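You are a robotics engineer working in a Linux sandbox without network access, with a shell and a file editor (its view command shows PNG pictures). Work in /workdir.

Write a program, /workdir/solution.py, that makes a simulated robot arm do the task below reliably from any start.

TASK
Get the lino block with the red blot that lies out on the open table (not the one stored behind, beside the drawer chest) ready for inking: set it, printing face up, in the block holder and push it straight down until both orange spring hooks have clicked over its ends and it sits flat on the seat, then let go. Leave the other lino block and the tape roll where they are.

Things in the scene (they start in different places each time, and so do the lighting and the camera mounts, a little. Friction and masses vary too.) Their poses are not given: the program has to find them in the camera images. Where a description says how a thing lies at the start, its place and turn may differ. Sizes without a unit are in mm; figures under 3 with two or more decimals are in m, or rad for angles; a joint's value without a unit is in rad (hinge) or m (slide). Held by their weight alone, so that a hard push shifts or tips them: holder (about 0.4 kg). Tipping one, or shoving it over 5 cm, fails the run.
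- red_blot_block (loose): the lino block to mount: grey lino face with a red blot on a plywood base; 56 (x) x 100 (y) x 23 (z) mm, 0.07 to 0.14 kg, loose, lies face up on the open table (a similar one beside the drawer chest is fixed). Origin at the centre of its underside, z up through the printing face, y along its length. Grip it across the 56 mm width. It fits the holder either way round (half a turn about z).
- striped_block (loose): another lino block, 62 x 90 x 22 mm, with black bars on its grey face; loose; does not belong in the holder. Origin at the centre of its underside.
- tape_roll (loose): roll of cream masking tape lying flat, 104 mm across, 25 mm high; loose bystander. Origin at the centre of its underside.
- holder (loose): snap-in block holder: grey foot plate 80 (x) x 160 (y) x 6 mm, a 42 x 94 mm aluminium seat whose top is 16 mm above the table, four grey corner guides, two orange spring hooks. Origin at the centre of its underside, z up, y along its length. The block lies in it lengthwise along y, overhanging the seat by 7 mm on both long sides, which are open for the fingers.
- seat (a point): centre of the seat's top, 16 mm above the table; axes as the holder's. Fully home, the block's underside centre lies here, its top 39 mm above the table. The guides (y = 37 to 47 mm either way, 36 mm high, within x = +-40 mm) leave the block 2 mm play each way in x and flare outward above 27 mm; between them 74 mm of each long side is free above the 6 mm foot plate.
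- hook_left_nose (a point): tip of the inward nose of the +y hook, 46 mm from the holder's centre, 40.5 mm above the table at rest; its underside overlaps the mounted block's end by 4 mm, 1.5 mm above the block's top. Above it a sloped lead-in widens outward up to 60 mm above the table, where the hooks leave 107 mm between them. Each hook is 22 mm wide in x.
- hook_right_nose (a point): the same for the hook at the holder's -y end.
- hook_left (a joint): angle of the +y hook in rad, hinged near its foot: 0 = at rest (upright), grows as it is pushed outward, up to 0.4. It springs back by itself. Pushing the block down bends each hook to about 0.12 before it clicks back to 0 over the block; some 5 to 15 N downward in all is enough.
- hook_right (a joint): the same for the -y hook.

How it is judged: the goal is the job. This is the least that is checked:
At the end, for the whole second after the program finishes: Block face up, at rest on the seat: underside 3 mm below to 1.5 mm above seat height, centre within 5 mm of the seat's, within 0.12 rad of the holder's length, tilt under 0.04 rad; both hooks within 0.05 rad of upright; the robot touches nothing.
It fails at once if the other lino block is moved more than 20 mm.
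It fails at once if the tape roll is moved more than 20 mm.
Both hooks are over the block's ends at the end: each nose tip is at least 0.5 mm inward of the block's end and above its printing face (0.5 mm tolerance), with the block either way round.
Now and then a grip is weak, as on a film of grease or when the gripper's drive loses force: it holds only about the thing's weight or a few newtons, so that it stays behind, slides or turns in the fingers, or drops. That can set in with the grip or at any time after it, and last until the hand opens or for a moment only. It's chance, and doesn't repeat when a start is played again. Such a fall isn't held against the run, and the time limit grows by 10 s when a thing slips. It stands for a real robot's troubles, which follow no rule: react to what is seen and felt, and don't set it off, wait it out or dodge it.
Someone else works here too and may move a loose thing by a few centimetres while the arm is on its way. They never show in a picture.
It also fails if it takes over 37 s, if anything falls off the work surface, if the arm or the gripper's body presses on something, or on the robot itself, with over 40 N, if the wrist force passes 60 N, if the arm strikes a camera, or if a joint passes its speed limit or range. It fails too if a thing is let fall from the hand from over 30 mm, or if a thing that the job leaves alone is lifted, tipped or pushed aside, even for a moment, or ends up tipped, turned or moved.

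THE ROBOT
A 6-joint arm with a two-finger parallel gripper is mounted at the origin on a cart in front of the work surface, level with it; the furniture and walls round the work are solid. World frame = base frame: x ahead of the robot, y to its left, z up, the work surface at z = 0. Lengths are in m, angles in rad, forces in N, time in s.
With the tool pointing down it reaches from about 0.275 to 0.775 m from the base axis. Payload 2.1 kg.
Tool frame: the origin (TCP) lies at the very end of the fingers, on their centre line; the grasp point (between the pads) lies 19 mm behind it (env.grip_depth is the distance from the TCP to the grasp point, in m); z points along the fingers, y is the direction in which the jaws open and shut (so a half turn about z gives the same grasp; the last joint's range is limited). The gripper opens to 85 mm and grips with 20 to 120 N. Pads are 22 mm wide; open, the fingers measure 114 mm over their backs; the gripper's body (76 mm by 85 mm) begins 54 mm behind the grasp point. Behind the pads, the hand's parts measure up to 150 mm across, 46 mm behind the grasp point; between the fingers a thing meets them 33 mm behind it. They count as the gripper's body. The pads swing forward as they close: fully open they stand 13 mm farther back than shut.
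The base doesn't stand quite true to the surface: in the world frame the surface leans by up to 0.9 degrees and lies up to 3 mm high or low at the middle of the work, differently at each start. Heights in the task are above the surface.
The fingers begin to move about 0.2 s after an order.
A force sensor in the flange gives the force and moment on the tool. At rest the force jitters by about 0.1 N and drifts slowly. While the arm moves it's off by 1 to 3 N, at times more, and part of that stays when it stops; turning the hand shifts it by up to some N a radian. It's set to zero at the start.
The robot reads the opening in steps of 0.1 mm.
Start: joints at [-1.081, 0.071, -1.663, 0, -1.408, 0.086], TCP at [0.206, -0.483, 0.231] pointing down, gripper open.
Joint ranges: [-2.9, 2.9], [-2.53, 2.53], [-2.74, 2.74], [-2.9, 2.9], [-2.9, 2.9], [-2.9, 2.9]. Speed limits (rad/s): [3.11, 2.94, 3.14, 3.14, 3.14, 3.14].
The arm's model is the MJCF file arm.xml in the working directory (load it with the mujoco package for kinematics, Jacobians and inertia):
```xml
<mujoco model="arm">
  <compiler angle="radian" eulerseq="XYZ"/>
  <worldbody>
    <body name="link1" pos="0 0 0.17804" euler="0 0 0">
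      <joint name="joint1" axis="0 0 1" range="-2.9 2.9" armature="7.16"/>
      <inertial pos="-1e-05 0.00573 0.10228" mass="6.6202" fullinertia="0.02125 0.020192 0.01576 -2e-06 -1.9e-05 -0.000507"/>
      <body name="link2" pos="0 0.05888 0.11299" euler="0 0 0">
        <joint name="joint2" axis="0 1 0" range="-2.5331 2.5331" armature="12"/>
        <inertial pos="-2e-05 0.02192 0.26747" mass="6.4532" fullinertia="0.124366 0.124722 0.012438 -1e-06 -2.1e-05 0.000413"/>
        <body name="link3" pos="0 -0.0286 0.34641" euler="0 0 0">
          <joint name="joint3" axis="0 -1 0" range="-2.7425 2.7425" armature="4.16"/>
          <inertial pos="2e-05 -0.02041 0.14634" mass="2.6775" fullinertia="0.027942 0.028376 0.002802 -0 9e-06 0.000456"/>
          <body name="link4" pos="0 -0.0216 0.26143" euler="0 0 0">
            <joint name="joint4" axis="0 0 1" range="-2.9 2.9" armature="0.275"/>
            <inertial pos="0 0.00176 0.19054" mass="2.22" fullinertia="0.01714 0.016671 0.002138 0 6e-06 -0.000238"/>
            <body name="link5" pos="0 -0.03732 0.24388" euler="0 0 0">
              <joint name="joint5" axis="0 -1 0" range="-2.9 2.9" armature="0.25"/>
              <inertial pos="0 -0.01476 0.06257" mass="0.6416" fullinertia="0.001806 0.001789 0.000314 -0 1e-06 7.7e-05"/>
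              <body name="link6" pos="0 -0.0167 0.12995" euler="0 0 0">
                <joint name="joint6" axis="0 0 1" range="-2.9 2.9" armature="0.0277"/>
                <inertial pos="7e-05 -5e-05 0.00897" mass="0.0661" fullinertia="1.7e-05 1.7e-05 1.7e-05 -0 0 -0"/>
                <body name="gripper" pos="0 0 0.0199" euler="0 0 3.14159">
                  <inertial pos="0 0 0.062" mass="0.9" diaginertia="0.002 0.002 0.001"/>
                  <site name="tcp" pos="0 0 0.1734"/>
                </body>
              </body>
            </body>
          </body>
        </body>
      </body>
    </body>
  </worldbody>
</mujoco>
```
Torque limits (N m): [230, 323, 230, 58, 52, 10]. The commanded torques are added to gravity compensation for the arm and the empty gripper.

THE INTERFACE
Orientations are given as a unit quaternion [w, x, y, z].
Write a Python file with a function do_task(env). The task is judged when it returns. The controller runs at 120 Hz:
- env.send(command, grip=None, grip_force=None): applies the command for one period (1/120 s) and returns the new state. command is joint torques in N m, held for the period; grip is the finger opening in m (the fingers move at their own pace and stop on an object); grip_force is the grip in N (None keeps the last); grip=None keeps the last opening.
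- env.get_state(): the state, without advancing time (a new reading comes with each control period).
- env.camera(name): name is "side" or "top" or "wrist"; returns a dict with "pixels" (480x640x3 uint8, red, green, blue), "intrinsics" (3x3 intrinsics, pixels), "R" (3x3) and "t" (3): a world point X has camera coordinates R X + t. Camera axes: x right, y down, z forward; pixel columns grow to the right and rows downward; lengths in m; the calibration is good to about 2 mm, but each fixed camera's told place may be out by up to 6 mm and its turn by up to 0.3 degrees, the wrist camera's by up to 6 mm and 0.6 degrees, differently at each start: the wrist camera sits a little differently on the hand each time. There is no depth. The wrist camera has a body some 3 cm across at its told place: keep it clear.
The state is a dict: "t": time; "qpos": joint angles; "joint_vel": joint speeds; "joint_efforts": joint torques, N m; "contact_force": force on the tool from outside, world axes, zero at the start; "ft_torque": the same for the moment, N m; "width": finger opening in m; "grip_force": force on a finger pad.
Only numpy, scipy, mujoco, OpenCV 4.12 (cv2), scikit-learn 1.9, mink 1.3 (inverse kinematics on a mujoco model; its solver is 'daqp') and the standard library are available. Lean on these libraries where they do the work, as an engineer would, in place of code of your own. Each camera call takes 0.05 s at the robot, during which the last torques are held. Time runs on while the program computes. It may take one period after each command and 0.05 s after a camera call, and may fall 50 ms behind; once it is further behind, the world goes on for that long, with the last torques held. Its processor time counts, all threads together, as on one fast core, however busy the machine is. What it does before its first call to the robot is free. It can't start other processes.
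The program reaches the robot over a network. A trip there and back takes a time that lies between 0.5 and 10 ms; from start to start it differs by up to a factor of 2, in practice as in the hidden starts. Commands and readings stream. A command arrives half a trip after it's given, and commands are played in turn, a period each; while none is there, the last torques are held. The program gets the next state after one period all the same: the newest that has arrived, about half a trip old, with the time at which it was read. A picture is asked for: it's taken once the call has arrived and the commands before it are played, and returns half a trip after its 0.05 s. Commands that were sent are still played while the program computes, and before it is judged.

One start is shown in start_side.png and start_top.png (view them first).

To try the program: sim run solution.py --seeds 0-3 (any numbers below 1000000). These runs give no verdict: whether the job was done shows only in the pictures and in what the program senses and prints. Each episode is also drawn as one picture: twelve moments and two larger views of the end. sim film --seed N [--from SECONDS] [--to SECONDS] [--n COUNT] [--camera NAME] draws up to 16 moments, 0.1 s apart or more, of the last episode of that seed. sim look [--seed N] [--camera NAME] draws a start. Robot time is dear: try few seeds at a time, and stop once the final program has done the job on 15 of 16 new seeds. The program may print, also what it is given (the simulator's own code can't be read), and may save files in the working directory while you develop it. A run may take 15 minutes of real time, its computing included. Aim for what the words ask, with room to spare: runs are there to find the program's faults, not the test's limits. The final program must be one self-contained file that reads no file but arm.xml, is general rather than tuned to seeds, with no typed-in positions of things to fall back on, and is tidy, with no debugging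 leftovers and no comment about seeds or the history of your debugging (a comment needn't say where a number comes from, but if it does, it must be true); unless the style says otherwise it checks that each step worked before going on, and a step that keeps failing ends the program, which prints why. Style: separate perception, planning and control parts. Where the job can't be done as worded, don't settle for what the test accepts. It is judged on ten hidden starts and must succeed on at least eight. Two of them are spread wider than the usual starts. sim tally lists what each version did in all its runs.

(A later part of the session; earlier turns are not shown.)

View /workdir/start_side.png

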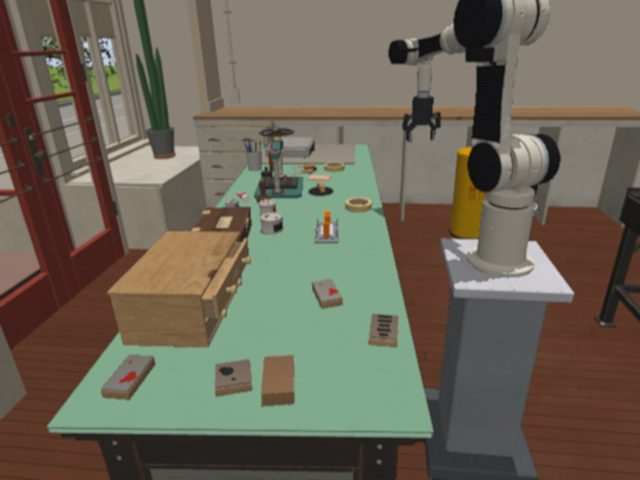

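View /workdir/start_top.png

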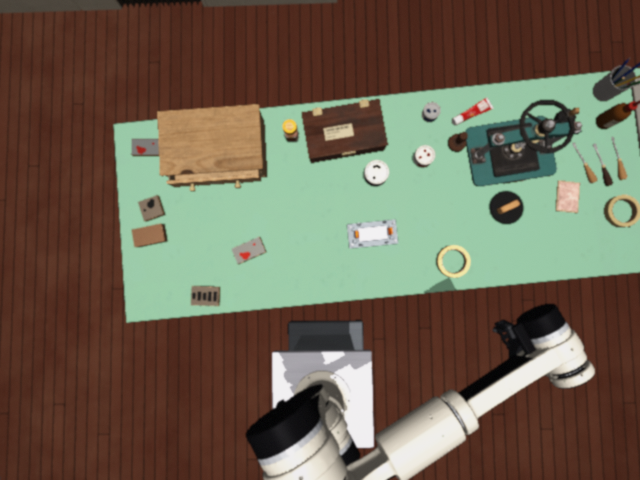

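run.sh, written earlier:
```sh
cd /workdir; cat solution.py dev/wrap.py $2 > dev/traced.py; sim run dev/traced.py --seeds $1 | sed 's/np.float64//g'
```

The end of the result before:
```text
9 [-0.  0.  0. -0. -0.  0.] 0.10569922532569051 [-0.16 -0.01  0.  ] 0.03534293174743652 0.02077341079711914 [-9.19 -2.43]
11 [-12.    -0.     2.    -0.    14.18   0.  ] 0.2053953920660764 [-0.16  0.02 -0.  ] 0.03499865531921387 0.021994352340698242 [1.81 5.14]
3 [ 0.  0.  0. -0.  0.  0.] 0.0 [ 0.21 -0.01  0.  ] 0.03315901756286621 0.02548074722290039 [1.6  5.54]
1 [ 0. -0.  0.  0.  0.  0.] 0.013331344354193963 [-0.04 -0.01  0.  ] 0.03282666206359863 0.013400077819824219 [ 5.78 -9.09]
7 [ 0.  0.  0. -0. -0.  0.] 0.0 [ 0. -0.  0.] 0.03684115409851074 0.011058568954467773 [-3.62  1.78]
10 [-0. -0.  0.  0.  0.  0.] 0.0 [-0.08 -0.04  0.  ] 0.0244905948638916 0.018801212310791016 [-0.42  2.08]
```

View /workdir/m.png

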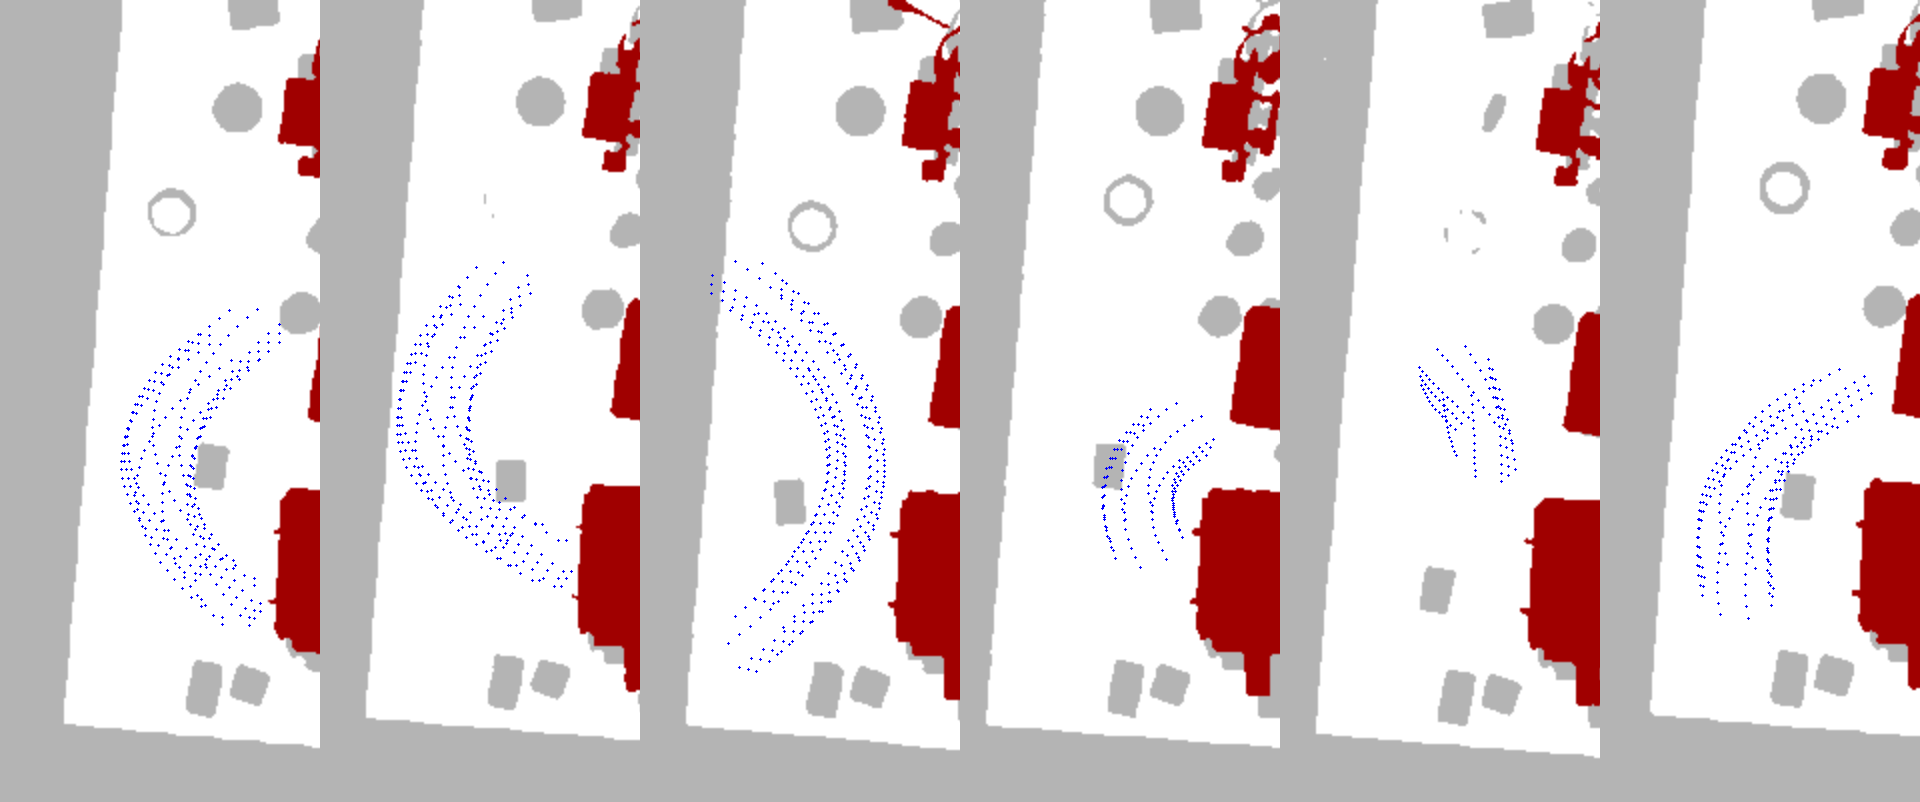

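```bash
cd /workdir; PYTHONPATH=dev python - <<'E'
from ed import edit
edit([("""        greens = green[(green > 0.04) & (total > 200)]
        self.table = green > (0.55 * np.median(greens[::7]) if greens.size else 0.06)
""","""        pure_green = green - np.abs(warm)
        greens = pure_green[(pure_green > 0.04) & (total > 200)]
        self.table = pure_green > (0.6 * np.median(greens[::7]) if greens.size else 0.06)
"""),
("furniture = things * (areas[labels] > self.FURNITURE_AREA)","furniture = cv2.dilate(things * (areas[labels] > self.FURNITURE_AREA), None)")])
E
python dev/off6.py | awk '{print $0}' | grep -oE '\] [0-9.]+' | sort | head -3
python - <<'E'
import sys,glob; sys.path.insert(0,'dev')
from off3 import *
ims=[]
for n in (9,11,3,1,7,10,6,5):
    P,S,V,h,b=load(n); S0=Scene(); S0.overhead=S.overhead; rb,rh=S0.survey(BLOCK_SHAPE),S0.survey(HOLDER_SHAPE)
    O=Obstacles(S.overhead,[(BLOCK_SHAPE,rb),(HOLDER_SHAPE,rh)]); O.align(rh,h)
    p=(np.argwhere(O.to_furniture<0)[:,::-1]-200)*O.CELL+O.origin; p=p[(p[:,1]>.2)&(p[:,1]<.3)]; print(n,p[p[:,0].argmin()]*1e3)
    im=np.full((401,401,3),255,np.uint8); im[O.to_anything<0]=180; im[O.to_furniture<0]=(0,0,160); ims.append(im[:,100:340])
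cv2.imwrite('m.png',np.hstack(ims))
E
bash dev/run.sh 16,31; bash dev/run.sh 26 dev/f_a.py
```

View /workdir/m.png

```text
] 2.68
] 2.7
] 2.71
9 [665.1  236.65]
11 [666.87 234.33]
3 [661.32 238.06]
1 [664.6  235.76]
7 [663.44 236.91]
10 [663.54 239.18]
6 [661.87 232.66]
5 [669.72 233.98]
seed 16: stopped at 47.00 s: out of time (47.0 s, 2.7 s of it while the program computed)
  peaks (forces smoothed over 0.04 s; joint_speed as a share of its limit): {'wrist_N': 9.61, 'joint_speed': 0.7}; upsets: ['red_blot_block was moved 20 mm at 4.9 s']
  printed:
    4.1 study_holder None ([510.0, -226.5, 3.2, -98.9, 0.4, -0.4], ([0.4, -4.2, 3.0, 0.3, -0.2, -0.0], [3.0, -0.5, 0.7]), (57.4))
    5.6 study_block None ([611.8, 290.0, -0.8, -56.8, -0.0, -0.6], ([0.6, -3.9, 3.1, 0.4, -0.3, -0.0], [2.9, -0.6, 0.9]))
    10.0 grasp None ([11.4, 0.0, -5.4, -0.1, -14.3, -0.0], 0.05382)
    10.6 check_grip 0.0 [11.7, 0.1, -4.9, -0.1, -14.7, 1.0]
    13.5 check_grip EXC StepFailed('the block slipped out of the fingers')
    13.5 line_up EXC StepFailed('the block slipped out of the fingers')
    19.2 inspect False ([-523.5, 23.7, -0.7, 42.1, -0.0, -0.1], [510.0, -226.5, 3.2, -98.9, 0.4, -0.4], array([nan, nan]))
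    Not mounted at 19.2 s: the block slipped out of the fingers.
    23.5 grasp None ([11.3, 0.0, -5.4, -0.0, -14.3, -0.0], 0.05382)
    24.1 check_grip 0.0 [11.5, 0.1, -4.8, -0.0, -14.9, 0.6]
    27.0 check_grip 0.0 [11.3, -0.1, -5.1, 0.0, -14.9, 0.3]
    28.1 check_grip 0.0 [11.3, -0.1, -5.1, 0.0, -14.8, 0.2]
    29.2 check_grip 0.0 [11.4, 0.0, -5.0, 0.0, -14.7, 0.6]
    30.2 check_grip 0.0 [11.3, 0.0, -5.1, 0.0, -14.9, 0.5]
    31.4 check_grip 0.0 [11.4, 0.1, -5.0, -0.0, -14.8, 0.7]
    32.2 line_up EXC StepFailed("the block couldn't be lined up with the holder")
    38.4 inspect False ([-501.4, -156.4, 0.0, 60.0, 0.0, 0.0], [530.1, -231.9, 3.0, -116.6, 0.5, -0.3], array([nan, nan]))
    Not mounted at 38.4 s: the block couldn't be lined up with the holder.
    42.8 grasp None ([11.4, 0.1, -5.5, -0.1, -14.3, -0.0], 0.05382)
    43.4 check_grip 0.0 [11.7, -0.1, -5.0, -0.1, -14.8, 0.6]
    46.6 check_grip 0.0 [11.5, -0.0, -5.1, -0.1, -14.8, 0.5]
    data/r16.pkl
seed 31: ran (21.52 s, 1.69 s of it while the program computed)
  peaks (forces smoothed over 0.04 s; joint_speed as a share of its limit): {'wrist_N': 18.29, 'joint_speed': 0.69}; upsets: ['red_blot_block was moved 18 mm at 5.0 s']
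  printed:
    4.1 study_holder None ([615.1, -145.3, 2.0, -91.9, -0.4, 0.4], ([-4.7, 0.2, 1.6, -0.5, -0.4, -0.1], [1.3, 0.6, -0.6]), (57.2))
    5.8 study_block None ([581.2, 362.2, 3.8, -50.6, 0.0, 0.4], ([-4.7, 0.7, 1.8, -0.3, -0.5, -0.1], [1.0, 0.4, -0.6]))
    10.2 grasp None ([8.5, 0.1, -0.4, -0.0, 0.0, -0.0], 0.05382)
    10.8 check_grip 0.0 [8.5, 0.0, -0.3, -0.1, -0.5, 0.5]
    13.7 check_grip 0.0 [8.5, 0.0, -0.3, -0.1, -0.4, 0.5]
    13.7 line_up None [615.5, -145.7, 1.9, -92.0, -0.3, 0.3]
    15.3 check_grip 0.0 [8.5, 0.1, -0.3, -0.1, -0.5, 0.6]
    16.9 check_grip 0.0 [8.2, -0.1, -0.6, 0.0, -0.8, 0.3]
    18.3 check_grip 0.0 [8.2, -0.0, -0.6, -0.0, -0.8, 0.4]
    18.3 insert None [0.2, 0.2, 16.1, -0.1, 0.0, -0.0]
    20.0 inspect True ([0.7, -0.3, 16.1, -0.2, 0.2, -0.2], [615.1, -147.4, 1.9, -92.0, -0.3, 0.3], array([57.8, 57. ]))
    Done: the block sits on the seat and both hooks have sprung back over it.
    data/r15.pkl
seed 16 drawn, picture: /workdir/pics/film_19_16.png
seed 31 drawn, picture: /workdir/pics/film_19_31.png
2 run
seed 26: ran (26.14 s, 2.52 s of it while the program computed)
  peaks (forces smoothed over 0.04 s; joint_speed as a share of its limit): {'wrist_N': 17.2, 'joint_speed': 0.69}
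  printed:
    4.5 study_holder None ([627.5, -59.1, -3.3, -78.2, 0.2, -0.6], ([-0.5, -5.2, 1.5, 0.4, 0.5, 0.1], [-1.3, -0.6, 1.0]), (57.2))
    5.8 study_block None ([482.3, 251.8, -5.1, -14.9, -0.3, -0.6], ([-0.5, -4.5, 1.7, 0.6, 0.5, 0.0], [-1.9, -0.9, 0.8]))
    8.6 grasp None ([0.1, -0.0, -0.4, -0.1, -0.0, 0.0], 0.053958)
    9.2 check_grip 0.0 [-0.1, -0.1, -0.1, -0.1, -0.2, 0.4]
    FAULT 10.35 [-0.213 -0.051  0.075]
    12.7 inspect False ([-134.8, -28.8, 1.2, 46.4, 0.3, -5.0], [629.5, -62.4, -3.4, -77.8, 0.4, -0.6], array([57.5, 57. ]))
    Not mounted at 12.7 s: the block dropped on the way.
    15.9 grasp None ([0.1, -0.0, -2.7, -0.0, -0.3, 0.1], 0.053682)
    16.4 check_grip 0.0 [0.2, -0.0, -2.7, -0.1, -0.0, 0.1]
    18.1 check_grip 0.0 [0.1, -0.1, -2.9, -0.0, -0.0, -0.1]
    18.1 line_up None [629.9, -62.6, -3.4, -77.8, 0.4, -0.6]
    19.6 check_grip 0.0 [0.0, -0.1, -2.9, -0.1, -0.1, 0.1]
    21.2 check_grip 0.0 [-0.0, -0.1, -2.9, -0.1, -0.5, -0.0]
    22.6 check_grip 0.0 [-0.0, -0.2, -2.9, -0.1, -0.5, -0.0]
    22.6 insert None [0.0, 0.1, 16.3, -0.0, -0.0, -0.0]
    24.4 inspect True ([-0.6, 0.0, 13.9, 0.1, -1.8, 0.1], [630.2, -64.9, -3.3, -77.8, 0.4, -0.6], array([57.5, 57. ]))
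    Done: the block sits on the seat and both hooks have sprung back over it.
    data/r17.pkl
seed 26 drawn, picture: /workdir/pics/film_20_26.png
1 run
```

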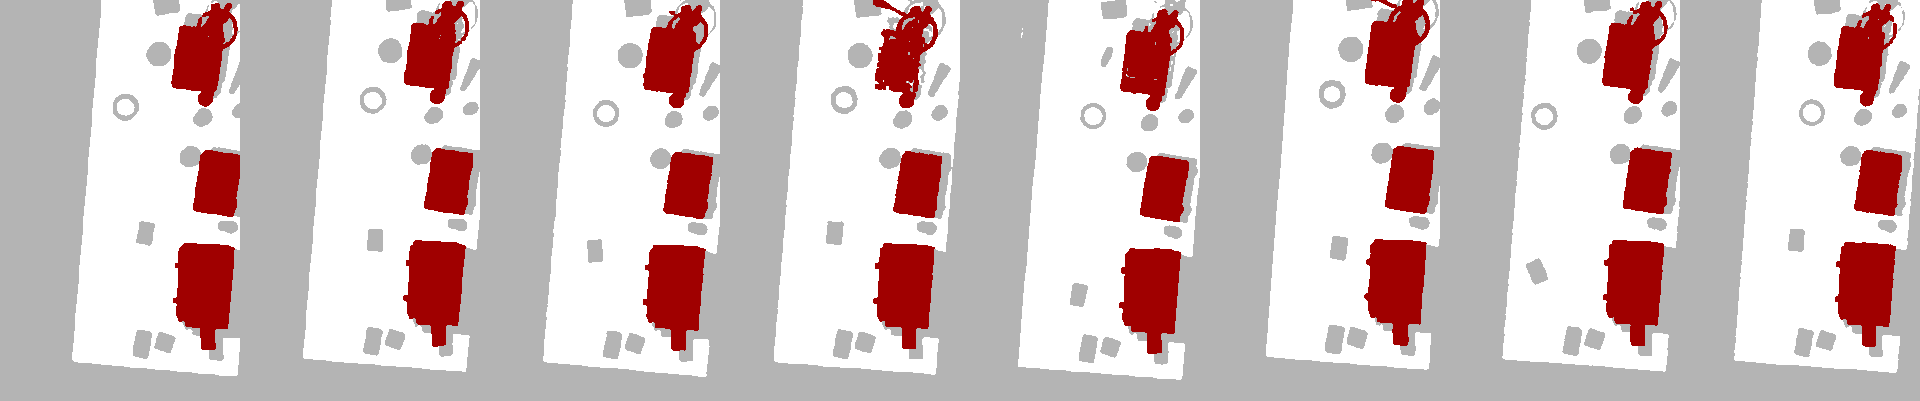

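```bash
cd /workdir; python dev/show.py 16 4
```

View /workdir/m.png

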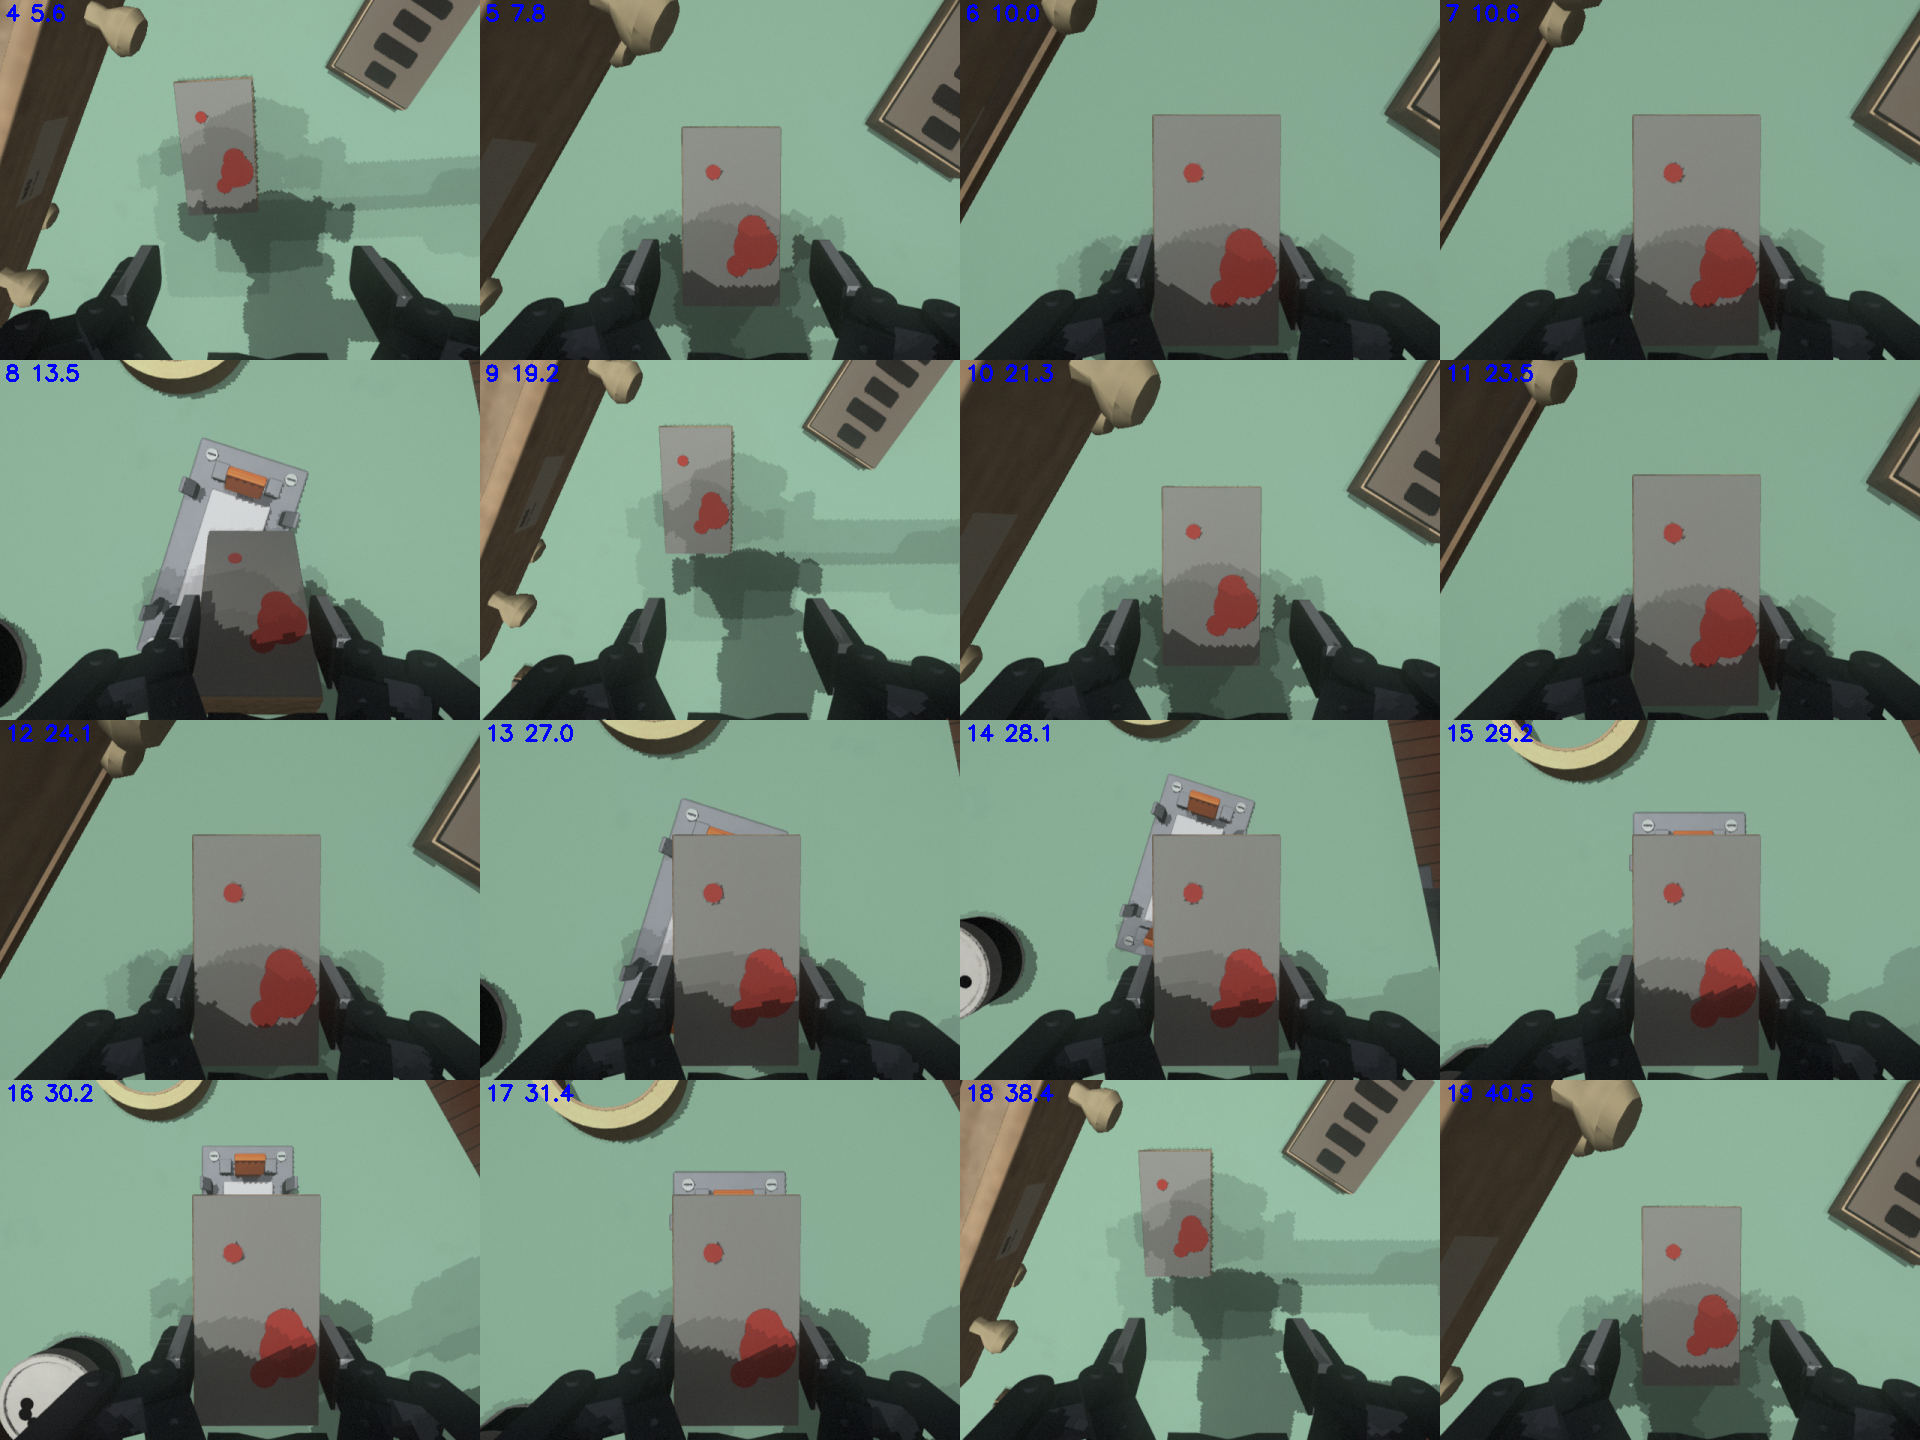

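```bash
cd /workdir; PYTHONPATH=dev python - <<'E'
from ed import edit
s=open('solution.py').read()
cut=lambda a,b:s[s.index(a):s.index(b)]
edit([
("self.dark = total < 70","self.dark = cv2.blur(np.maximum(r, g), (3, 3)) < 27"),
(cut("    def track_block","    def settle"),'''    def fit_block(self, view, block, rim):
        """Refine a rough pose on the blot's rim and the face's edges: (pose, support)."""
        freedom = np.array([30, 30, 30, 20, 20, 30])
        block = fit_pose(lambda f: self.blot.errors(view, rim, f), block, freedom / 3)
        fitting = np.abs(self.blot.errors(view, rim, block)) < 1.5
        if fitting.mean() < 0.7 or np.hypot(*block[:2, 3]) > REACH:
            return None, 0
        rim = rim[fitting]
        for margin, tolerance in ((0.005, 8.0), (0.003, 2.0), (0.002, 1.0)):
            edges = inliers(view, find_edges(view, BLOCK_SHAPE, block, margin), block, tolerance)
            block = fit_pose(lambda f: np.r_[self.blot.errors(view, rim, f),
                                             edge_errors(view, edges, f)], block, freedom)
        return block, len(edges.sides) + np.sum(np.abs(self.blot.errors(view, rim, block)) < 0.5)

    def track_block(self, view, guess):
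        """The block's full pose, lying anywhere or held, or None if its face doesn't show."""
        best, best_support = None, 0
        for lean in ((0, 0, 0), (0, 0.6, 0), (0, -0.6, 0), (0.6, 0, 0), (-0.6, 0, 0)):
            for rough, rim in self.blot.candidates(view, guess @ pose(rotvec=lean)):
                block, support = self.fit_block(view, rough, rim)
                if support > best_support:
                    best, best_support = block, support
                    if tilt_of(relative(guess, best)) < 0.1:
                        return best
        return best

'''),
("""self.carry_over(self.holder, HOVER_Z)
        self.line_up()""","""self.line_up()"""),
(cut("    def line_up","    def insert"),'''    def line_up(self):
        """Measure the holder from high enough for a drooping block, then centre over the seat."""
        def look_at_both():
            view = self.look()
            self.check_grip(view)
            if tilt_of(self.held) > MAX_TILT or abs(self.held[0, 3]) > 0.023:
                raise StepFailed("the block turned or slid too far in the fingers")
            return self.see_holder(view)

        for back, height in ((0.0, 0.1 + abs(self.held[0, 3])), (0.035, LOOK_Z), (0.07, 0.17)):
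            self.carry_over(self.holder @ shift(-back), height)
            if look_at_both():
                break
        else:
            raise StepFailed("the holder isn't where it was")
        for _ in range(3):
            self.carry_over(self.holder, HOVER_Z)
            look_at_both()
            if close_to(self.tool_for(self.holder, HOVER_Z), self.arm.tool, 0.002, 0.025):
                return
        raise StepFailed("the block couldn't be lined up with the holder")

'''),
("0.6 + 2.2 * np","0.4 + 2.8 * np"),
("""        goal = limit_tilt(self.tool_for(parking, -0.002))
""","""        goal = limit_tilt(self.tool_for(parking, -0.002))
        self.arm.squeeze = LIGHT_GRIP_FORCE     # lets the table turn a drooping block level
"""),
("opening, 20.0","opening, LIGHT_GRIP_FORCE"),
("GRIP_FORCE = 60.0\n","GRIP_FORCE = 60.0\nLIGHT_GRIP_FORCE = 20.0\n"),
("max(0.0, obstacles.crowding(grasp(x, lean)) - 0.3)\n                + 4 * abs(x) + 0.4","max(0.0, obstacles.crowding(grasp(x, lean)) - 0.6)\n                + 8 * abs(x) + 0.4"),
("((0.008, 0), (0.016, 0), (0.012, 0.25))","((0.008, 0), (0.016, 0), (0, 0.25), (0.012, 0.25))"),
("crowding(above) > 0.3","crowding(above) > 0.4"),
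('raise StepFailed("the block slipped out of the fingers")','raise StepFailed("the block is no longer seen between the fingers")'),
])
E
python - <<'E'
import sys,glob; sys.path.insert(0,'dev')
from off3 import *
for n,i in ((16,8),(8,8),(14,8),(13,8),(13,9)):
    P,S,V,h,b=load(n); T=M.tool(P[i]['s']['qpos'])@POINT_DOWN; t=time.time(); B=S.track_block(V(i),S.laid_flat(T)@shift(z=.076*(n==16))); print(n,None if B is None else f(relative(h,B)),time.time()-t)
E
bash dev/run.sh 16,100-103 | grep -v "check_grip 0.0 "
```

```text
16 [24.15 -0.23 53.48  0.11 43.14 -0.37] 0.2867269515991211
8 [  10.74   18.66   28.75 -150.22  -13.51    5.27] 0.23092293739318848
14 [ 1.3   0.37 30.87  0.51 16.9  -0.01] 0.23123693466186523
13 [12.13  1.19 39.37 -0.55 27.65 -0.32] 0.2619485855102539
13 [11.24  2.63 39.52 -0.32 25.41  2.92] 0.30650877952575684
seed 16: ran (20.19 s, 2.17 s of it while the program computed)
  peaks (forces smoothed over 0.04 s; joint_speed as a share of its limit): {'wrist_N': 17.71, 'joint_speed': 0.69}; upsets: ['red_blot_block was moved 20 mm at 4.9 s']
  printed:
    4.0 study_holder None ([510.0, -226.5, 3.2, -98.9, 0.3, -0.4], ([0.5, -4.1, 3.0, 0.3, -0.2, -0.0], [3.0, -0.5, 0.7]), (57.4))
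    5.6 study_block None ([611.8, 290.0, -0.7, -56.8, -0.0, -0.6], ([0.6, -3.9, 3.2, 0.4, -0.3, -0.1], [2.9, -0.6, 0.9]))
    8.3 grasp None ([11.3, 0.1, -5.5, -0.1, -14.2, -0.0], 0.05382)
    13.7 line_up None [510.3, -226.1, 3.1, -99.0, 0.4, -0.5]
    16.8 insert None [-0.1, 0.6, 15.8, 0.0, 0.2, 0.0]
    18.6 inspect True ([-1.3, 0.6, 14.0, -0.0, -1.1, 0.9], [509.8, -227.5, 3.1, -98.9, 0.4, -0.5], array([57. , 57.2]))
    Done: the block sits on the seat and both hooks have sprung back over it.
    data/r20.pkl
seed 100: ran (18.74 s, 2.12 s of it while the program computed)
  peaks (forces smoothed over 0.04 s; joint_speed as a share of its limit): {'wrist_N': 17.62, 'joint_speed': 0.69}
  printed:
    4.4 study_holder None ([607.8, -138.5, -2.4, 63.4, -0.1, 0.5], ([-0.3, -4.1, 1.2, 0.1, -0.2, 0.0], [-0.5, 0.2, 0.8]), (57.1))
    5.7 study_block None ([515.2, 240.6, -1.9, 50.5, -0.3, 0.3], ([-0.4, -4.2, 1.2, 0.1, -0.2, 0.0], [-1.1, -0.0, 0.7]))
    8.5 grasp None ([-0.0, 0.5, -0.4, -0.0, -0.0, -0.0], 0.05382)
    12.1 line_up None [607.6, -138.2, -2.4, 63.4, -0.2, 0.3]
    13.6 check_grip 0.001828450757400698 [-0.2, 0.2, 1.3, -0.2, -0.1, -0.1]
    15.3 insert None [-1.0, -0.9, 15.9, 0.0, 0.0, -0.1]
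    17.0 inspect True ([-0.8, -1.0, 15.2, 0.0, -0.7, -0.1], [608.3, -137.4, -2.4, 63.4, -0.2, 0.3], array([57.2, 57.2]))
    Done: the block sits on the seat and both hooks have sprung back over it.
    data/r21.pkl
seed 101: ran (19.78 s, 2.02 s of it while the program computed)
  peaks (forces smoothed over 0.04 s; joint_speed as a share of its limit): {'wrist_N': 16.85, 'joint_speed': 0.71}
  printed:
    3.9 study_holder None ([512.4, -206.3, -0.7, -84.4, 0.2, 0.1], ([-1.3, -4.8, 1.2, -0.1, 0.1, 0.1], [-1.7, -0.3, -0.2]), (57.4))
    5.4 study_block None ([513.7, 239.6, -4.0, -37.1, 0.3, -0.3], ([-1.3, -4.1, 1.4, 0.1, 0.1, 0.1], [-2.4, -0.7, -0.0]))
    8.0 grasp None ([0.2, -0.2, -0.5, 0.1, -0.0, 0.0], 0.05382)
    11.8 line_up None [512.5, -206.5, -0.9, -84.4, 0.4, -0.0]
    16.3 insert None [-0.1, 0.2, 15.6, -0.2, -0.0, -0.0]
    18.1 inspect True ([0.5, -0.5, 15.8, -0.3, 0.0, -0.7], [512.6, -208.4, -0.8, -84.5, 0.4, -0.0], array([57.5, 57.2]))
    Done: the block sits on the seat and both hooks have sprung back over it.
    data/r19.pkl
seed 102: ran (20.91 s, 2.06 s of it while the program computed)
  peaks (forces smoothed over 0.04 s; joint_speed as a share of its limit): {'wrist_N': 19.05, 'joint_speed': 0.7}; upsets: ['red_blot_block was moved 26 mm at 5.3 s']
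  printed:
    4.2 study_holder None ([397.7, -211.0, -3.9, -101.4, -0.5, -0.4], ([0.5, 1.5, -3.3, -0.4, -0.3, -0.1], [-2.3, 1.0, 0.5]), (57.4))
    6.2 study_block None ([417.9, 385.8, 0.3, -49.5, -0.6, 0.0], ([0.3, 2.2, -3.1, -0.1, -0.2, -0.1], [-2.9, 0.8, 0.6]))
    8.9 grasp None ([0.1, 0.4, -0.4, -0.0, -0.0, -0.0], 0.05382)
    13.1 line_up None [397.7, -211.1, -4.1, -101.4, -0.4, -0.4]
    17.5 insert None [-0.2, -0.0, 15.4, -0.1, -0.0, -0.1]
    19.3 inspect True ([-1.1, -0.6, 13.0, 0.0, -2.4, -0.2], [397.5, -212.1, -4.1, -101.4, -0.4, -0.4], array([57.8, 56.8]))
    Done: the block sits on the seat and both hooks have sprung back over it.
    data/r18.pkl
seed 103: ran (19.38 s, 2.22 s of it while the program computed)
  peaks (forces smoothed over 0.04 s; joint_speed as a share of its limit): {'wrist_N': 17.09, 'joint_speed': 0.71}; upsets: ['red_blot_block was moved 18 mm at 4.7 s']
  printed:
    4.4 study_holder None ([473.1, -239.1, -2.5, -69.5, -0.1, 0.1], ([-3.3, -4.0, -1.5, -0.1, 0.0, 0.1], [-2.2, 0.2, -0.1]), (57.0))
    5.7 study_block None ([476.1, 4.7, -2.6, 32.9, -0.2, 0.1], ([-3.5, -3.7, -1.5, 0.0, 0.1, 0.2], [-2.4, -0.0, 0.3]))
    8.6 grasp None ([0.2, -0.0, -0.4, -0.2, 0.0, -0.0], 0.05382)
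    11.7 line_up None [473.5, -239.3, -2.6, -69.6, -0.1, -0.2]
    16.1 insert None [-0.1, -0.1, 16.0, -0.1, -0.0, -0.1]
    17.8 inspect True ([-0.4, 0.7, 14.8, -0.1, -1.5, 2.9], [473.6, -240.1, -2.6, -69.6, -0.1, -0.2], array([57.5, 57. ]))
    Done: the block sits on the seat and both hooks have sprung back over it.
    data/r22.pkl
seed 16 drawn, picture: /workdir/pics/film_25_16.png
seed 100 drawn, picture: /workdir/pics/film_25_100.png
seed 101 drawn, picture: /workdir/pics/film_25_101.png
seed 102 drawn, picture: /workdir/pics/film_25_102.png
seed 103 drawn, picture: /workdir/pics/film_25_103.png
5 run
```

```bash
cd /workdir; cat > dev/off7.py <<'E'
import sys; sys.path.insert(0,'dev')
from off3 import *
q0=np.array([-1.081,.071,-1.663,0,-1.408,.086]); bad=[];n=0;Q=[];T=[]
for x in (.33,.38,.5,.62,.70):
  for y in (-.33,-.15,0,.2):
    if np.hypot(x,y)>.75: continue
    for yaw in np.arange(0,3.14,.4):
        h=shift(x,y)@turn(yaw); h=min((h,h@turn(np.pi)),key=lambda o:abs(wrist_angle(o))); q=q0; n+=1;t=0
        try:
            for g in calibration_viewpoints(h): tr=plan_move(M,q,g,.5,(0,0,0)); q=tr[0][-1]; Q.append(np.abs(tr[0]).max(0)); t+=len(tr[0])*DT
            T.append(t)
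        except StepFailed: bad.append((x,y,round(float(yaw),1)))
print(n,bad,np.max(Q,0),max(T))
E
python dev/off7.py; PYTHONPATH=dev python - <<'E'
from ed import edit
edit([
("""    leaning = [holder @ turn(way * yaw) @ pose(rotvec=(0, lean, 0)) @ shift(z=height) @ POINT_DOWN
               for yaw, lean, height in ((1.5, -0.45, 0.19), (0.8, 0.0, 0.19))]
    return leaning + [viewpoint(holder)]
""","""    centre = holder[:3, 3]
    outward = centre / np.linalg.norm(centre)
    turned = [pose(centre, lean * outward) @ turn(yaw_of(holder) + way * yaw) @ shift(z=0.19)
              @ POINT_DOWN for yaw, lean in ((1.5, 0.42), (0.8, 0.0))]
    return turned + [viewpoint(holder)]
"""),
("""self.plan_grasp(block)[1], 1.3 if tight else 0.8,""","""self.plan_grasp(block)[1], 1.1,"""),
("""        self.airborne = False
        if entered:""","""        self.airborne = (not entered and self.airborne
                         and lower_end_height(self.arm.tool @ self.held, self.holder) > 0.052)
        if entered:"""),
])
E
python dev/off7.py; bash dev/run.sh 29,21 | grep -v "check_grip 0.0 "; sed -n '/^# -* the job/,$p' solution.py; awk 'length>100' solution.py
```

```text
152 [(0.33, -0.15, 0.8), (0.33, -0.15, 1.2), (0.33, 0, 1.2), (0.33, 0, 1.6), (0.33, 0, 2.0), (0.33, 0.2, 1.6), (0.33, 0.2, 2.0), (0.33, 0.2, 2.4), (0.38, 0, 1.2), (0.38, 0, 1.6)] [1.29 1.31 2.7  0.49 1.65 2.3 ] 7.25
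152 [] [1.13 0.83 2.39 0.41 1.63 1.88] 4.083333333333333
seed 29: ran (19.99 s, 2.08 s of it while the program computed)
  peaks (forces smoothed over 0.04 s; joint_speed as a share of its limit): {'wrist_N': 18.2, 'joint_speed': 0.7}
  printed:
    3.9 study_holder None ([420.9, -66.2, 0.7, 76.8, -0.7, -0.7], ([-0.8, -5.5, 3.0, -0.3, -0.1, 0.3], [-0.3, -1.5, -1.0]), (57.4))
    5.2 study_block None ([588.0, 276.8, -4.7, 72.6, -1.0, -0.6], ([-1.9, -5.4, 2.6, -0.4, 0.2, 0.5], [-0.2, -2.0, -0.6]))
    9.5 grasp None ([0.0, 0.6, -0.4, 0.0, 0.0, 0.0], 0.053958)
    13.6 line_up None [420.7, -66.0, 1.1, 76.7, -1.0, -0.6]
    16.7 insert None [-0.7, -0.1, 15.4, -0.0, 0.0, 0.0]
    18.4 inspect True ([-1.0, 0.2, 14.1, -0.0, -1.8, 1.1], [420.7, -65.6, 1.1, 76.7, -1.0, -0.6], array([57.5, 57.2]))
    Done: the block sits on the seat and both hooks have sprung back over it.
    data/r24.pkl
seed 21: ran (17.78 s, 1.93 s of it while the program computed)
  peaks (forces smoothed over 0.04 s; joint_speed as a share of its limit): {'wrist_N': 16.89, 'joint_speed': 0.69}
  printed:
    3.9 study_holder None ([560.3, -72.5, 1.3, 66.3, -0.7, -0.4], ([-1.3, -1.0, 2.6, -0.7, -0.4, 0.3], [0.3, -1.5, -0.1]), (57.2))
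    5.1 study_block None ([466.7, 150.6, 0.3, 43.4, -0.6, 0.1], ([-0.2, -1.2, 3.0, -0.6, -0.8, 0.6], [1.6, -0.6, 0.9]))
    8.2 grasp None ([0.4, 0.6, -0.4, -0.2, 0.0, 0.0], 0.05382)
    11.3 line_up None [560.7, -71.9, 0.8, 66.1, -0.5, 0.3]
    14.5 insert None [-0.3, -0.0, 15.7, 0.1, 0.0, 0.0]
    16.2 inspect True ([-0.2, -0.3, 14.9, 0.1, -1.2, -0.1], [560.5, -72.3, 0.9, 66.1, -0.5, 0.3], array([58. , 56.8]))
    Done: the block sits on the seat and both hooks have sprung back over it.
    data/r23.pkl
seed 21 drawn, picture: /workdir/pics/film_27_21.png
seed 29 drawn, picture: /workdir/pics/film_27_29.png
2 run
# ------------------------------------------------------------------- the job

class Job:
    """The steps of the job, each with its check."""

    def __init__(self, env):
        self.arm = Arm(env, Model())
        self.scene = Scene()
        self.home = self.arm.tool
        self.block = self.holder = None
        self.held = None            # the block's pose in the tool frame while it's gripped
        self.view_error = None      # from the block's measured pose to its pose flat on the table
        self.parking = None         # where the block last lay flat on the table
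        self.airborne = self.just_pressed = self.latched = False
        self.hooks_at_rest = None
        self.obstacles = self.last_view = None

    def look(self):
        shot = self.arm.picture("wrist")
        self.last_view = self.scene.wrist_view(shot, self.arm.tool, self.arm.width)
        return self.last_view

    def facing(self, frame):
        return choose_end(frame, wrist_angle(self.arm.tool), self.obstacles)

    def travel(self, goal):
        """Move the empty hand to a pose high above the table, or as near as is safe."""
        goal = step_clear(goal, self.obstacles)
        self.arm.move(goal, 0.5, bulge=plan_detour(self.arm.tool, goal, self.obstacles, False))

    def survey(self):
        """Find the block, the holder and the free table roughly, with the top camera."""
        for _ in range(3):
            self.scene.overhead = View(self.arm.picture("top"))
            self.block = self.scene.survey(BLOCK_SHAPE)
            self.holder = self.scene.survey(HOLDER_SHAPE)
            if self.block is not None and self.holder is not None:
                self.obstacles = Obstacles(self.scene.overhead, [(BLOCK_SHAPE, self.block),
                                                                 (HOLDER_SHAPE, self.holder)])
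                return
        missing = "the block, face up," if self.block is None else "the holder"
        raise GiveUp(f"the top camera doesn't show {missing} within reach")

    def survey_again(self):
        self.arm.move(at_height(self.arm.tool, self.home[2, 3]), 0.5)
        self.travel(self.home)
        self.survey()

    def study_holder(self):
        """Measure the holder from several sides, which also calibrates the wrist camera."""
        for _ in range(3):
            self.holder = rough = self.facing(self.holder)
            looks = []
            for tool in calibration_viewpoints(self.holder):
                self.travel(tool)
                view = self.look()
                found = self.scene.locate(view, HOLDER_SHAPE, self.holder)
                if found is None:
                    break
                self.holder = self.scene.laid_flat(found[0])
                looks.append((view, found[1]))
            else:
                holder = self.scene.calibrate(self.holder, looks)
                if holder is not None:
                    self.holder = holder
                    self.obstacles.align(rough, holder)
                    self.hooks_at_rest = np.nanmean(hook_reach(view, holder))
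                    return
            print("The views of the holder don't agree; looking again.")
            if not looks:
                self.survey_again()
        raise GiveUp("the holder can't be measured with the wrist camera")

    def study_block(self):
        """Measure the block where it lies, and learn its blot."""
        for _ in range(3):
            self.block = self.facing(self.block)
            self.travel(viewpoint(self.block, 0.11))
            view = self.look()
            found = self.scene.locate(view, BLOCK_SHAPE, self.block, np.pi / 2)
            if found is None:
                self.survey_again()
                continue
            self.block = found[0]
            block = self.scene.calibrate(self.block, [(view, found[1])])
            if block is not None:
                self.block = self.parking = block
                self.scene.blot = Blot(view, block)
                return
        raise GiveUp("the block can't be measured with the wrist camera")

    def see_block(self, view):
        block = self.scene.track_block(view, self.block)
        if block is None:
            raise StepFailed("the block's face isn't in view")
        self.block = self.scene.settle(view, block)
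        self.view_error = relative(block, self.block)

    def see_holder(self, view):
        """Update the holder's pose from what the block leaves in view; False if too little."""
        view.hide_block(self.block)
        found = self.scene.locate(view, HOLDER_SHAPE, self.holder)
        if found is not None:
            self.holder = self.scene.laid_flat(found[0])
        return found is not None

    def plan_grasp(self, block):
        if self.scene.lies_flat(block):
            return plan_flat_grasp(self.last_view, block, self.obstacles)
        return plan_tilted_grasp(block, self.scene.laid_flat(block)[2, 3])

    def reach_around_block(self):
        """Bring the open fingers down on both sides of the block, following it if it moves."""
        self.arm.order_opening(OPENING)
        block = self.facing(self.block)
        for _ in range(4):
            above, _ = self.plan_grasp(block)
            height = self.arm.tool[2, 3]
            if not close_to(at_height(above, height), self.arm.tool, 0.055, 0.4):
                if height < 0.08:
                    self.arm.move(at_height(self.arm.tool, 0.09), 0.4)
                self.travel(at_height(above, max(0.09, above[2, 3])))
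            tight = self.obstacles.crowding(above) > 0.4
            if not self.arm.move(above, 1.8 if tight else 0.6, self.arm.force_guard(BUMP_FORCE)):
                raise StepFailed("the hand met something above the block")
            self.arm.set_opening(OPENING)
            self.see_block(self.look())
            expected, block = block, same_end(self.block, block)
            if close_to(expected, block, 0.005, 0.08):
                if not self.arm.move(self.plan_grasp(block)[1], 1.1,
                                     self.arm.force_guard(BUMP_FORCE)):
                    raise StepFailed("the fingers met something beside the block")
                return
            block = self.facing(block)
        raise StepFailed("the block doesn't stay in place")

    def grasp(self):
        self.reach_around_block()
        self.arm.grip()
        if abs(self.arm.width - BLOCK[1]) > 0.007:
            raise StepFailed("the fingers didn't close across the block")
        if self.arm.state["grip_force"] < GRIP_FORCE / 4:
            raise StepFailed("the grip has no force")
        self.see_block(self.look())
        self.held = relative(self.arm.tool, self.block)
        if abs(self.held[0, 3]) > 0.021:
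            raise StepFailed("the grip is too far from the block's middle")

    def check_grip(self, view):
        """Measure the block in the hand; return how far its ends have slipped since last time."""
        tool = self.arm.tool
        self.block = tool @ self.held
        block = None if self.arm.lost_grip() else self.scene.track_block(view, self.block)
        if block is None:
            raise StepFailed("the block is no longer seen between the fingers")
        block = block @ self.view_error
        if close_to(block, self.block, 0.0012, 0.02):
            return 0.0
        ends = box_corners((-BLOCK[0] / 2, BLOCK[0] / 2), (0,), (0,))
        slip = np.linalg.norm(apply(block, ends) - apply(self.block, ends), axis=1).max()
        self.block, self.held = block, relative(tool, block)
        return slip

    def tool_for(self, frame, height):
        """The tool pose that holds the block level at a height over a frame, facing its way."""
        held = same_end(self.held, np.eye(4))
        return frame @ shift(z=height) @ np.linalg.inv(held)

    def carry_to(self, goal, duration, bulge=(0, 0, 0)):
        if not self.arm.move(goal, duration, self.arm.lost_grip, bulge):
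            self.block = self.scene.laid_flat(self.arm.tool @ self.held)
            raise StepFailed("the block dropped on the way")

    def carry_over(self, place, height):
        start, goal = self.arm.tool, limit_tilt(self.tool_for(place, height))
        self.carry_to(goal, 0.4 + 2.8 * np.linalg.norm(goal[:3, 3] - start[:3, 3]),
                      plan_detour(start, goal, self.obstacles, True))

    def carry(self):
        """Lift the block, take it to the holder and line it up above the hooks."""
        picked, below = self.arm.tool, self.scene.laid_flat(self.block)
        if self.scene.lies_flat(self.block):
            self.parking = self.block
        self.carry_to(shift(z=0.012) @ picked, 0.4)
        if self.check_grip(self.look()) > 0.004:
            self.arm.move(picked, 0.5, self.arm.force_guard(6.0))
            raise StepFailed("the block slipped as it was lifted")
        self.airborne = True
        rise = max(0.015, HOVER_Z - lower_end_height(self.block, below))
        self.carry_to(step_clear(shift(z=rise) @ self.arm.tool, self.obstacles), 0.55)
        self.holder = self.facing(self.holder)
        self.line_up()

    def put_back(self):
        """Return the block to where it lay and lower it until the table bears it."""
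        parking = self.facing(self.parking)
        self.carry_to(at_height(self.arm.tool, LOOK_Z), 0.5)
        self.carry_over(parking, 0.1)
        goal = limit_tilt(self.tool_for(parking, -0.002))
        self.arm.squeeze = LIGHT_GRIP_FORCE     # lets the table turn a drooping block level
        self.arm.move(at_height(goal, max(goal[2, 3], parking[2, 3])), 1.8,
                      self.arm.force_guard(BUMP_FORCE))
        self.block = self.arm.tool @ self.held

    def line_up(self):
        """Measure the holder from high enough for a drooping block, then centre over the seat."""
        def look_at_both():
            view = self.look()
            self.check_grip(view)
            if tilt_of(self.held) > MAX_TILT or abs(self.held[0, 3]) > 0.023:
                raise StepFailed("the block turned or slid too far in the fingers")
            return self.see_holder(view)

        for back, height in ((0.0, 0.1 + abs(self.held[0, 3])), (0.035, LOOK_Z), (0.07, 0.17)):
            self.carry_over(self.holder @ shift(-back), height)
            if look_at_both():
                break
        else:
            raise StepFailed("the holder isn't where it was")
        for _ in range(3):
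            self.carry_over(self.holder, HOVER_Z)
            look_at_both()
            if close_to(self.tool_for(self.holder, HOVER_Z), self.arm.tool, 0.002, 0.025):
                return
        raise StepFailed("the block couldn't be lined up with the holder")

    def insert(self):
        """Push the held block down through the hooks until the seat stops it, and centre it."""
        self.holder = same_end(self.holder, self.arm.tool)
        blocked = self.arm.force_guard(SEAT_FORCE)

        def move_to(height, speed):
            goal = self.tool_for(self.holder, height)
            seconds = 0.2 + np.linalg.norm(goal[:3, 3] - self.arm.tool[:3, 3]) / speed
            return self.arm.move(goal, seconds, lambda: blocked() or self.arm.lost_grip())

        entered = move_to(min(NOSE_Z - 0.004, relative(self.holder, self.block)[2, 3]), 0.04)
        self.airborne = (not entered and self.airborne
                         and lower_end_height(self.arm.tool @ self.held, self.holder) > 0.052)
        if entered:
            if self.check_grip(self.look()) > 0.005:
                raise StepFailed("the block slid in the fingers against the hooks")
            move_to(SEAT_Z - 0.004, 0.015)
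        for corrections_left in (2, 1, 0):
            view = self.look()
            self.check_grip(view)
            self.see_holder(view)
            if not on_seat(self.block, self.holder):
                raise StepFailed("the block stopped short of the seat")
            offset, _, height = relative(self.holder, self.block)[:3, 3]
            if abs(offset) < 0.001 or not corrections_left:
                return
            # The hook that clicks last drags the loose holder along and shortens one overlap.
            self.arm.move(shift(z=0.0008) @ self.arm.tool, 0.25)
            move_to(height + 0.0008, 0.01)
            move_to(height - 0.003, 0.01)

    def press(self):
        """Push a block that is partly in home with the fingertips, nearer its higher end."""
        self.holder = same_end(self.holder, self.arm.tool)
        local = relative(self.holder, same_end(self.block, self.holder))
        x = np.clip(0.5 * local[2, 0], -0.015, 0.015)
        top = local[2, 3] + BLOCK[2] + 0.03 * abs(local[2, 0])
        bottom = SEAT_Z + BLOCK[2] - 0.006
        self.arm.set_opening(0.025)
        self.arm.move(self.holder @ shift(x, 0, top + 0.005) @ POINT_DOWN, 0.8,
                      self.arm.force_guard(BUMP_FORCE))
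        self.arm.move(self.holder @ shift(x, 0, bottom) @ POINT_DOWN,
                      0.8 + (top - bottom) / 0.015, self.arm.force_guard(SEAT_FORCE))
        self.arm.move(shift(z=0.03) @ self.arm.tool, 0.4)

    def let_go(self):
        """Open the hand, after setting the block down if nothing bears it, and back away."""
        if self.airborne and not self.arm.lost_grip():
            try:
                self.put_back()
            except StepFailed as failure:
                if not self.arm.lost_grip():
                    raise GiveUp(f"the block can't be put back: {failure}") from failure
        self.held, self.airborne = None, False
        if self.arm.width < RELEASE_OPENING:
            self.arm.set_opening(RELEASE_OPENING)
        else:
            self.arm.set_opening(min(self.arm.width + 0.006, 0.085))
        tool = self.arm.tool
        self.arm.move(at_height(tool, max(0.085, tool[2, 3] + 0.025)), 0.6)

    def inspect(self):
        """Find the block afresh; True if it sits centred on the seat under both hooks."""
        for height in (LOOK_Z, 0.22, None):
            if height is None:
                self.survey_again()
            self.travel(viewpoint(self.facing(self.block), height or LOOK_Z))
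            view = self.look()
            block = self.scene.track_block(view, self.scene.laid_flat(self.block))
            if block is not None:
                break
        else:
            raise GiveUp("the block can't be found with its printing face up")
        self.block = self.scene.settle(view, block)
        found = self.scene.locate(view, HOLDER_SHAPE, self.holder)
        if found is not None:
            self.holder = self.scene.laid_flat(found[0])
        bend = hook_reach(view, self.holder) - self.hooks_at_rest
        self.latched = on_seat(self.block, self.holder) and np.all(np.abs(bend) < 0.0018)
        return self.latched and abs(relative(self.holder, self.block)[0, 3]) < 0.0025

    def attempt(self):
        """Take the block from wherever it was last seen to the seat."""
        if self.latched and self.arm.state["t"] > LAST_CENTRING_TIME:
            raise GiveUp("the block is under both hooks, but there is no time left to centre it")
        if self.just_pressed and not self.latched and on_seat(self.block, self.holder):
            raise GiveUp("the block is pressed home, but a hook isn't seen to spring back")
        engaged = between_hooks(self.block, self.holder)
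        low = engaged and lower_end_height(self.block, self.holder) < SEAT_Z + 0.005
        self.just_pressed = low and not self.latched and not self.just_pressed
        if self.just_pressed:
            self.press()
            return
        self.grasp()
        if not engaged:
            self.carry()
        self.insert()

    def run(self):
        self.survey()
        self.study_holder()
        self.study_block()
        for _ in range(MAX_ATTEMPTS):
            reason = "the block isn't flat on the seat under both hooks"
            try:
                self.attempt()
            except StepFailed as failure:
                reason = str(failure)
            self.let_go()
            if self.inspect():
                return
            print(f"Not mounted at {self.arm.state['t']:.1f} s: {reason}.")
            if self.arm.state["t"] > LAST_ATTEMPT_TIME:
                raise GiveUp(f"out of time; {reason}")
        raise GiveUp(f"{MAX_ATTEMPTS} attempts failed; {reason}")


def do_task(env):
    cv2.setNumThreads(1)
    job = Job(env)
    try:
        job.run()
        print("Done: the block sits on the seat and both hooks have sprung back over it.")
    except (GiveUp, StepFailed) as failure:
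        print(f"Stopped: {failure}.")
    job.arm.hold(0.1)
                                  (view.table, ~view.table, view.vivid, getattr(view, shape.colour)))
    best = min(steps, key=lambda step: obstacles.crowding(shift(*step) @ tool) + 3 * np.hypot(*step))
```

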